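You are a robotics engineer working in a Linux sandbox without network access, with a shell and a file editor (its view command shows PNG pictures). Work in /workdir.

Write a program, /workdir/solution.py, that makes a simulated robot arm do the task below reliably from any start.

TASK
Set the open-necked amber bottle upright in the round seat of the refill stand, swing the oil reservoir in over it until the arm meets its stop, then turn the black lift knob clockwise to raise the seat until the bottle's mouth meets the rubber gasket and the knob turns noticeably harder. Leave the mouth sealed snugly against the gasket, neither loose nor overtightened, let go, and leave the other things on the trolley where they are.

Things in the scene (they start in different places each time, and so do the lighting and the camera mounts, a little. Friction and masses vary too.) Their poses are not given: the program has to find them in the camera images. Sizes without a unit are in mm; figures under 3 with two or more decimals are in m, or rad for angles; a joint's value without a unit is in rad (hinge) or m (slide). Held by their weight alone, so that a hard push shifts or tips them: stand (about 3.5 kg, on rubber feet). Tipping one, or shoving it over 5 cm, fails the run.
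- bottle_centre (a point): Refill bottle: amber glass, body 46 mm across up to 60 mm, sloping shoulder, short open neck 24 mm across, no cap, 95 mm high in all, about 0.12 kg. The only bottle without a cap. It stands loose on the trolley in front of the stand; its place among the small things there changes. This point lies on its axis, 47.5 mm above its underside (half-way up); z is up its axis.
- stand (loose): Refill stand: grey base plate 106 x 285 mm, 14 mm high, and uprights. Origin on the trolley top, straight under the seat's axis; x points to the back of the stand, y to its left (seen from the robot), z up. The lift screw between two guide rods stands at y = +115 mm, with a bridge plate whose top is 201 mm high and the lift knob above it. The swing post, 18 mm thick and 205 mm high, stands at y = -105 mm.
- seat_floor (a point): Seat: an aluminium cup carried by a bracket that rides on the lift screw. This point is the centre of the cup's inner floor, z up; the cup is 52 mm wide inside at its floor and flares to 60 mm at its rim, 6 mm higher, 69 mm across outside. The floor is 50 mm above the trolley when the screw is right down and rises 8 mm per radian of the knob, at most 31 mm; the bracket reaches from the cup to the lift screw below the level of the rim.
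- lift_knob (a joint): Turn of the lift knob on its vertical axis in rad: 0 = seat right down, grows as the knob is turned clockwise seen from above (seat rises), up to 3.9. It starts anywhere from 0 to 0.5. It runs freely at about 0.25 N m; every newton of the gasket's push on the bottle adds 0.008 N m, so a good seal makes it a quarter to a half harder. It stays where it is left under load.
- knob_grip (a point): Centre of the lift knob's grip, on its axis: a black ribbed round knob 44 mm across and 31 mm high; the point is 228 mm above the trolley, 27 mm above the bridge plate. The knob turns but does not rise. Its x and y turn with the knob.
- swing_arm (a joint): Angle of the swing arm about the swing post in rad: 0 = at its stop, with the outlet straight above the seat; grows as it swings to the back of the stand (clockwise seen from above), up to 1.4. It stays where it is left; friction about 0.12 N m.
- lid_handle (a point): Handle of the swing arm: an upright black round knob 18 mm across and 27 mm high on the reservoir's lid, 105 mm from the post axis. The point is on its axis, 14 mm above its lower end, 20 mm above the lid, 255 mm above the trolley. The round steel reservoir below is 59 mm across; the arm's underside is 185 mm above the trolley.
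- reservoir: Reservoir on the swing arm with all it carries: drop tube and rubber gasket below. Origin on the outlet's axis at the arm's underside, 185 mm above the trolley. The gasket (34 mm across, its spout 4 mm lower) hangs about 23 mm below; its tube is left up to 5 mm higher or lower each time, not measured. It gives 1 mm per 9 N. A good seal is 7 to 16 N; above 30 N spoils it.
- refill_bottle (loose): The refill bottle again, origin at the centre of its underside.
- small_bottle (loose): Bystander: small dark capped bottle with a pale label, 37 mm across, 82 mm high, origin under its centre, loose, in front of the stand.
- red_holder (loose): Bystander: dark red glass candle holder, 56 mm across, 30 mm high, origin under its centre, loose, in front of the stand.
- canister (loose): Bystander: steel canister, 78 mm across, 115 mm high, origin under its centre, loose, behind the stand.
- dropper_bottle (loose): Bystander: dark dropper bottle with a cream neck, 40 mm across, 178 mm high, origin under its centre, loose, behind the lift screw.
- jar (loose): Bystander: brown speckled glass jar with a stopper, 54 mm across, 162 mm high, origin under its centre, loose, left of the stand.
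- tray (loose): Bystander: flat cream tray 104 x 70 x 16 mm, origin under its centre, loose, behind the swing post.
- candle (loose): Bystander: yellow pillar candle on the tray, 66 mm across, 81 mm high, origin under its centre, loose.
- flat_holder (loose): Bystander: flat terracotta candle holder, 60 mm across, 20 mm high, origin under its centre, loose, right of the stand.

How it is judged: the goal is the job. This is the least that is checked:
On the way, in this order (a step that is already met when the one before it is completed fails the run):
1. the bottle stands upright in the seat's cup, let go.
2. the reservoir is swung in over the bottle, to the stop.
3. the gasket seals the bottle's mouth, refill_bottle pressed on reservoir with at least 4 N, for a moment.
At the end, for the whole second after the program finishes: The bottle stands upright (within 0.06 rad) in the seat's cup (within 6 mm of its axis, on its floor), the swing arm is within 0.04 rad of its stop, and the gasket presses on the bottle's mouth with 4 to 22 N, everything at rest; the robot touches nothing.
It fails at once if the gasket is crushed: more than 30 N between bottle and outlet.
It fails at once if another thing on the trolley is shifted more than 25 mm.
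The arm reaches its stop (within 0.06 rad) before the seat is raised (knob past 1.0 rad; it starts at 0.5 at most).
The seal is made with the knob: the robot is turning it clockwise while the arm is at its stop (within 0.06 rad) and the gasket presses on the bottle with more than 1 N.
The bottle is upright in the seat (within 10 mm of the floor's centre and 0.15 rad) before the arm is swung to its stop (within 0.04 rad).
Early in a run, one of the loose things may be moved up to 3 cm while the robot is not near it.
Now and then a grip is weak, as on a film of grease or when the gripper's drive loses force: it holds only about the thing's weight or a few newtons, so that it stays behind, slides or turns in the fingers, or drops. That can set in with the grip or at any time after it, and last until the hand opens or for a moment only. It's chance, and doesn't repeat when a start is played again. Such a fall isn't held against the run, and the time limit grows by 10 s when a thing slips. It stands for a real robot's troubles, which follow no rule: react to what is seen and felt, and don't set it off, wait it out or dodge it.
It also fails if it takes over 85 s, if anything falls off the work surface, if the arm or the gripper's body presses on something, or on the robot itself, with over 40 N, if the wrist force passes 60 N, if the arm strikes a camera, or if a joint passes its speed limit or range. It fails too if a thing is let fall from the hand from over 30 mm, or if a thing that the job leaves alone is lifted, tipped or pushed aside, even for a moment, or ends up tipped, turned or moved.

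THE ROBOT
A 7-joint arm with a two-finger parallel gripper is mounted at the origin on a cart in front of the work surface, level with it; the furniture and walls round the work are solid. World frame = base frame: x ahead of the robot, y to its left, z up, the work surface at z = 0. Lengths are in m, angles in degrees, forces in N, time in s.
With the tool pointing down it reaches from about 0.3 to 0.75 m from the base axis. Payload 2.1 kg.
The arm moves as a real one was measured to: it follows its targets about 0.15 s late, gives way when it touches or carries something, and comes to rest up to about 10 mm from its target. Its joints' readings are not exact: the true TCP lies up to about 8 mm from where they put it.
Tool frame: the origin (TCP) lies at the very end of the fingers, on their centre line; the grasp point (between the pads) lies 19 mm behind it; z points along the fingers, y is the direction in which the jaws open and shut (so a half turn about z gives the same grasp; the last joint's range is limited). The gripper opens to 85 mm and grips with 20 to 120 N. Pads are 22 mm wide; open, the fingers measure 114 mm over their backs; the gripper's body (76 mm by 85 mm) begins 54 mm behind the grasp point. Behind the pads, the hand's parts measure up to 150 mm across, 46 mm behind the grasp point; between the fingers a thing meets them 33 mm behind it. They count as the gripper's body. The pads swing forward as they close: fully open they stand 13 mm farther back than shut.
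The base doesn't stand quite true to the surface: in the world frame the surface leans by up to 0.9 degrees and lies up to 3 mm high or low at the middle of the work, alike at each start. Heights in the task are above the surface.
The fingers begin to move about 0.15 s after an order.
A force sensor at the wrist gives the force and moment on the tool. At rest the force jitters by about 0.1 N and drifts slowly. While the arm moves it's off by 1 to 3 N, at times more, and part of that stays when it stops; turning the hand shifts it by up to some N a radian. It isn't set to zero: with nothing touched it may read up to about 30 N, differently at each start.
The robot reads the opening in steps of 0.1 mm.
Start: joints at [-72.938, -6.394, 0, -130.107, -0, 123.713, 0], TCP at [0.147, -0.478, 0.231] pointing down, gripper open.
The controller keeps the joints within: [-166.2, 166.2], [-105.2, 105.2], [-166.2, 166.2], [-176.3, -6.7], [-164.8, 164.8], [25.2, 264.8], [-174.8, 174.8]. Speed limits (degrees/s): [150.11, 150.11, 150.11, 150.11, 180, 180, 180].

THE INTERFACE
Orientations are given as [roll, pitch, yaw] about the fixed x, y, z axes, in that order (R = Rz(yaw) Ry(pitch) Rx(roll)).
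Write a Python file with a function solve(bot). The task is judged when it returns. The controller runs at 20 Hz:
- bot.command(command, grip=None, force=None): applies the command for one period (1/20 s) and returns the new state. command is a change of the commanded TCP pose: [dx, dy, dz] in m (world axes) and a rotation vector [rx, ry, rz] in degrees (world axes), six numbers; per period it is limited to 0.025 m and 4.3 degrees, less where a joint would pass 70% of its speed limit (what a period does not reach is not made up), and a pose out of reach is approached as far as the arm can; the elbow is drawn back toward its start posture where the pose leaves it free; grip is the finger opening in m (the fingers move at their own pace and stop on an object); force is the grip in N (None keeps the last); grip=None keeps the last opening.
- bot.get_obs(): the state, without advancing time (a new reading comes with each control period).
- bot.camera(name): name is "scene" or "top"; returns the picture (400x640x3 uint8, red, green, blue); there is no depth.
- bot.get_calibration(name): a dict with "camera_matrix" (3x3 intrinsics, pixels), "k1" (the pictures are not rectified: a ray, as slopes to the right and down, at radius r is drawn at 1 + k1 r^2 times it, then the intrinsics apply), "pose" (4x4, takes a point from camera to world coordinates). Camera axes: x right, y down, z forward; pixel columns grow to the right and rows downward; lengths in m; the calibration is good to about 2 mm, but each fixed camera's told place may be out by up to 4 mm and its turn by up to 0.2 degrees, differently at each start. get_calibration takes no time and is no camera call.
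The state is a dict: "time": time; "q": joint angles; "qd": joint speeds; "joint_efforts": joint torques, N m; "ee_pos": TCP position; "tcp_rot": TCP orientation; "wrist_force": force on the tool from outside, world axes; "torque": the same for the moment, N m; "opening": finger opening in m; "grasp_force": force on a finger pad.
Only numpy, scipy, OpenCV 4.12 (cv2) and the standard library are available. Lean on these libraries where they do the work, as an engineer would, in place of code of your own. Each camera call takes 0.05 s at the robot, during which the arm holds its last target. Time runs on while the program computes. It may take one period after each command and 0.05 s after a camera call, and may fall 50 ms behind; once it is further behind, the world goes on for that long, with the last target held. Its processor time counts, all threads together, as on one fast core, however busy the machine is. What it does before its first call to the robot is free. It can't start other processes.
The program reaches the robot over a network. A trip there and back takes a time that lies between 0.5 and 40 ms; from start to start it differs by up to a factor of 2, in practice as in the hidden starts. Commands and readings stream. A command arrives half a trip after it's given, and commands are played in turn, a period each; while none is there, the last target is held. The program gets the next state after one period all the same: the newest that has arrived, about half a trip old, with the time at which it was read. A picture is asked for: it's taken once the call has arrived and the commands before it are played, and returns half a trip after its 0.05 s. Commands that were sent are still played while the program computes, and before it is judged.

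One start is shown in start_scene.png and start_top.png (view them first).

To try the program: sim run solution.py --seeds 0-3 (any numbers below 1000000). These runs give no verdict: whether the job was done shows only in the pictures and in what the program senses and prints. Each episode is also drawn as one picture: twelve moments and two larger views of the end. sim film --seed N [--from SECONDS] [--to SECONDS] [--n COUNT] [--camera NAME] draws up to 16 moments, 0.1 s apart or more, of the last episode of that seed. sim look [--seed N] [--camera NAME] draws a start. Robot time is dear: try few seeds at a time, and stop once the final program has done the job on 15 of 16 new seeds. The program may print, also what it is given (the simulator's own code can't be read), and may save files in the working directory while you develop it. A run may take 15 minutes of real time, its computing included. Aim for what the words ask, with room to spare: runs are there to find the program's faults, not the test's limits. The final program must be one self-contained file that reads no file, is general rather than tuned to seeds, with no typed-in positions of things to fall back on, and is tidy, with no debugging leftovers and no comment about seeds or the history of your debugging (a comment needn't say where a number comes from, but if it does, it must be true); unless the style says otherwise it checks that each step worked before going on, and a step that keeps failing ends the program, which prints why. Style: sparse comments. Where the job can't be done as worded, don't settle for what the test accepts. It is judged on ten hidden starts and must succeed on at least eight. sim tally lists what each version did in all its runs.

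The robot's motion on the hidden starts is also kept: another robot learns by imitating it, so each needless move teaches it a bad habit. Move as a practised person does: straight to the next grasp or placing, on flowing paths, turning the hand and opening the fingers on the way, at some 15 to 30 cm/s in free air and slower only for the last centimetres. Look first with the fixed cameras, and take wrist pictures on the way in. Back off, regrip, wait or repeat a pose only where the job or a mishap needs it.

View /workdir/start_scene.png

View /workdir/start_top.png

```bash
cd /workdir; ls -la; sim --help; sim run --help; sim look --help; sim film --help; nproc; python3 -V; python3 -c "import matplotlib"
```

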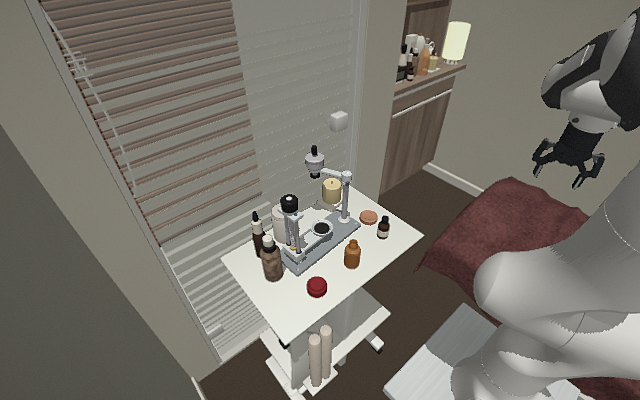

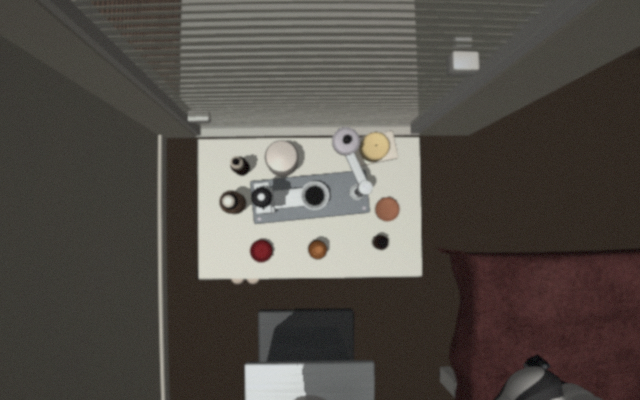

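```text
total 776
drwxr-xr-x  3 agent agent   4096 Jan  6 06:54 .
drwxr-xr-x 23 root  root    4096 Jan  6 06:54 ..
drwxr-xr-x  2 agent agent   4096 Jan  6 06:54 pics
-rw-r--r--  1 agent agent 403765 Jan  1  1970 start_scene.png
-rw-r--r--  1 agent agent 373371 Jan  1  1970 start_top.png
usage: sim [-h] {run,look,film,tally} ...

positional arguments:
  {run,look,film,tally}

options:
  -h, --help            show this help message and exit
usage: sim run [-h] [--seeds SEEDS] [--film] program

positional arguments:
  program

options:
  -h, --help     show this help message and exit
  --seeds SEEDS
  --film
usage: sim look [-h] [--seed SEED] [--camera CAMERA]

options:
  -h, --help       show this help message and exit
  --seed SEED
  --camera CAMERA
usage: sim film [-h] [--seed SEED] [--from START] [--to STOP] [--n N]
                [--camera CAMERA]

options:
  -h, --help       show this help message and exit
  --seed SEED
  --from START
  --to STOP
  --n N
  --camera CAMERA
4
Python 3.13.15
Traceback (most recent call last):
  File "<string>", line 1, in <module>
    import matplotlib
ModuleNotFoundError: No module named 'matplotlib'
```

```bash
cd /workdir; mkdir -p dev data; cat > dev/probe.py <<'E'
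import numpy as np, pickle, time, os
def solve(bot):
    o=bot.get_obs()
    d={'obs':o}
    for n in ('scene','top'):
        d[n]=[bot.camera(n) for _ in range(3)]; d[n+'_cal']=bot.get_calibration(n)
    k=len([f for f in os.listdir('/workdir/data') if f.startswith('p')])
    pickle.dump(d,open('/workdir/data/p%d_%d.pkl'%(k,time.time_ns()%100000),'wb'))
    print(o, d['scene_cal'], d['top_cal'], bot.get_obs()['time'])
E
time sim run dev/probe.py --seeds 0-1; ls data pics; sim look --seed 2; ls pics
```

```text
seed 0: ran (1.72 s)
  peaks (forces smoothed over 0.04 s; joint_speed as a share of its limit): {'wrist_N': 0.04, 'joint_speed': 0.0}
  printed:
    {'time': 0.0, 'q': array([-7.29389334e+01, -6.43700901e+00,  2.68348904e-03, -1.30160730e+02,
            1.54504962e-07,  1.23702888e+02,  2.65256445e-03]), 'qd': array([-0.09199179, -0.05487173, -0.06630445, -0.01508704,  0.05016236,
            0.15299832,  0.04761618]), 'joint_efforts': array([ 5.14542431e-02, -2.68560980e+01, -1.33912725e-02,  2.28828905e+01,
            6.59031513e-01,  2.41479861e+00, -1.27218101e-02]), 'ee_pos': array([ 0.14661036, -0.47764179,  0.23124976]), 'tcp_rot': array([ 1.79999698e+02,  2.08329820e-02, -7.29389196e+01]), 'wrist_force': array([  3.76388222,   7.31843508, -12.26375294]), 'torque': array([ 0.23675958, -0.00837912,  0.06562607]), 'grasp_force': 0.0, 'opening': 0.085386} {'camera_matrix': array([[307.2253267 ,   0.        , 311.59851677],
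           [  0.        , 307.2253267 , 200.56579321],
           [  0.        ,   0.        ,   1.        ]]), 'k1': -0.05685820691525942, 'pose': array([[-0.66371949, -0.48584599,  0.56870916,  0.06610364],
           [-0.74780725,  0.44742794, -0.49050235,  0.41200096],
           [-0.01614778, -0.7508408 , -0.6602858 ,  0.71042725],
           [ 0.        ,  0.        ,  0.        ,  1.        ]])} {'camera_matrix': array([[607.15836111,   0.        , 309.27853909],
           [  0.        , 607.15836111, 195.60739066],
           [  0.        ,   0.        ,   1.        ]]), 'k1': -0.1866022631838413, 'pose': array([[ 0.00411432, -0.99832874,  0.05764375,  0.4933917 ],
           [-0.99996707, -0.00451059, -0.00674605,  0.04406491],
           [ 0.00699478, -0.0576141 , -0.99831442,  1.47607624],
           [ 0.        ,  0.        ,  0.        ,  1.        ]])} 0.4167
seed 1: ran (1.78 s, 0.05 s of it while the program computed)
  peaks (forces smoothed over 0.04 s; joint_speed as a share of its limit): {'wrist_N': 0.04, 'joint_speed': 0.0}
  printed:
    {'time': 0.0, 'q': array([-7.29372335e+01, -6.43545120e+00,  3.12930541e-04, -1.30162422e+02,
            4.80334481e-04,  1.23707385e+02, -7.07265921e-04]), 'qd': array([-0.07809288, -0.01957346,  0.11503387,  0.06713825,  0.06209328,
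            0.08085211,  0.07484668]), 'joint_efforts': array([ 5.39100229e-02, -2.68378247e+01, -4.60661467e-03,  2.29046428e+01,
            6.75309166e-01,  2.42181685e+00, -1.30079214e-02]), 'ee_pos': array([ 0.14660878, -0.47764927,  0.23122969]), 'tcp_rot': array([-1.79999635e+02,  1.95866526e-02, -7.29364819e+01]), 'wrist_force': array([ 1.11311328, -6.91680617, -3.16075375]), 'torque': array([ 0.01912523, -0.01326378,  0.01830366]), 'grasp_force': 0.0, 'opening': 0.085386} {'camera_matrix': array([[307.2253267 ,   0.        , 311.59851677],
           [  0.        , 307.2253267 , 200.56579321],
           [  0.        ,   0.        ,   1.        ]]), 'k1': -0.05685820691525942, 'pose': array([[-6.21485868e-01, -5.16804475e-01,  5.88785573e-01,
             8.14137859e-02],
           [-7.83425112e-01,  4.09362477e-01, -4.67618923e-01,
             4.29825824e-01],
           [ 6.40831279e-04, -7.51887955e-01, -6.59290597e-01,
             7.14902156e-01],
           [ 0.00000000e+00,  0.00000000e+00,  0.00000000e+00,
             1.00000000e+00]])} {'camera_matrix': array([[607.15836111,   0.        , 309.27853909],
           [  0.        , 607.15836111, 195.60739066],
           [  0.        ,   0.        ,   1.        ]]), 'k1': -0.1866022631838413, 'pose': array([[-0.01937556, -0.99927118,  0.0328891 ,  0.49563878],
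           [-0.99973345,  0.0189505 , -0.01318715,  0.03260403],
           [ 0.01255428, -0.03313584, -0.99937201,  1.47323959],
           [ 0.        ,  0.        ,  0.        ,  1.        ]])} 0.475
2 run
data:
p0_28097.pkl
p1_51720.pkl

pics:
picture: /workdir/pics/look_1.png
look_1.png

real	0m34.675s
user	0m0.056s
sys	0m0.005s
```

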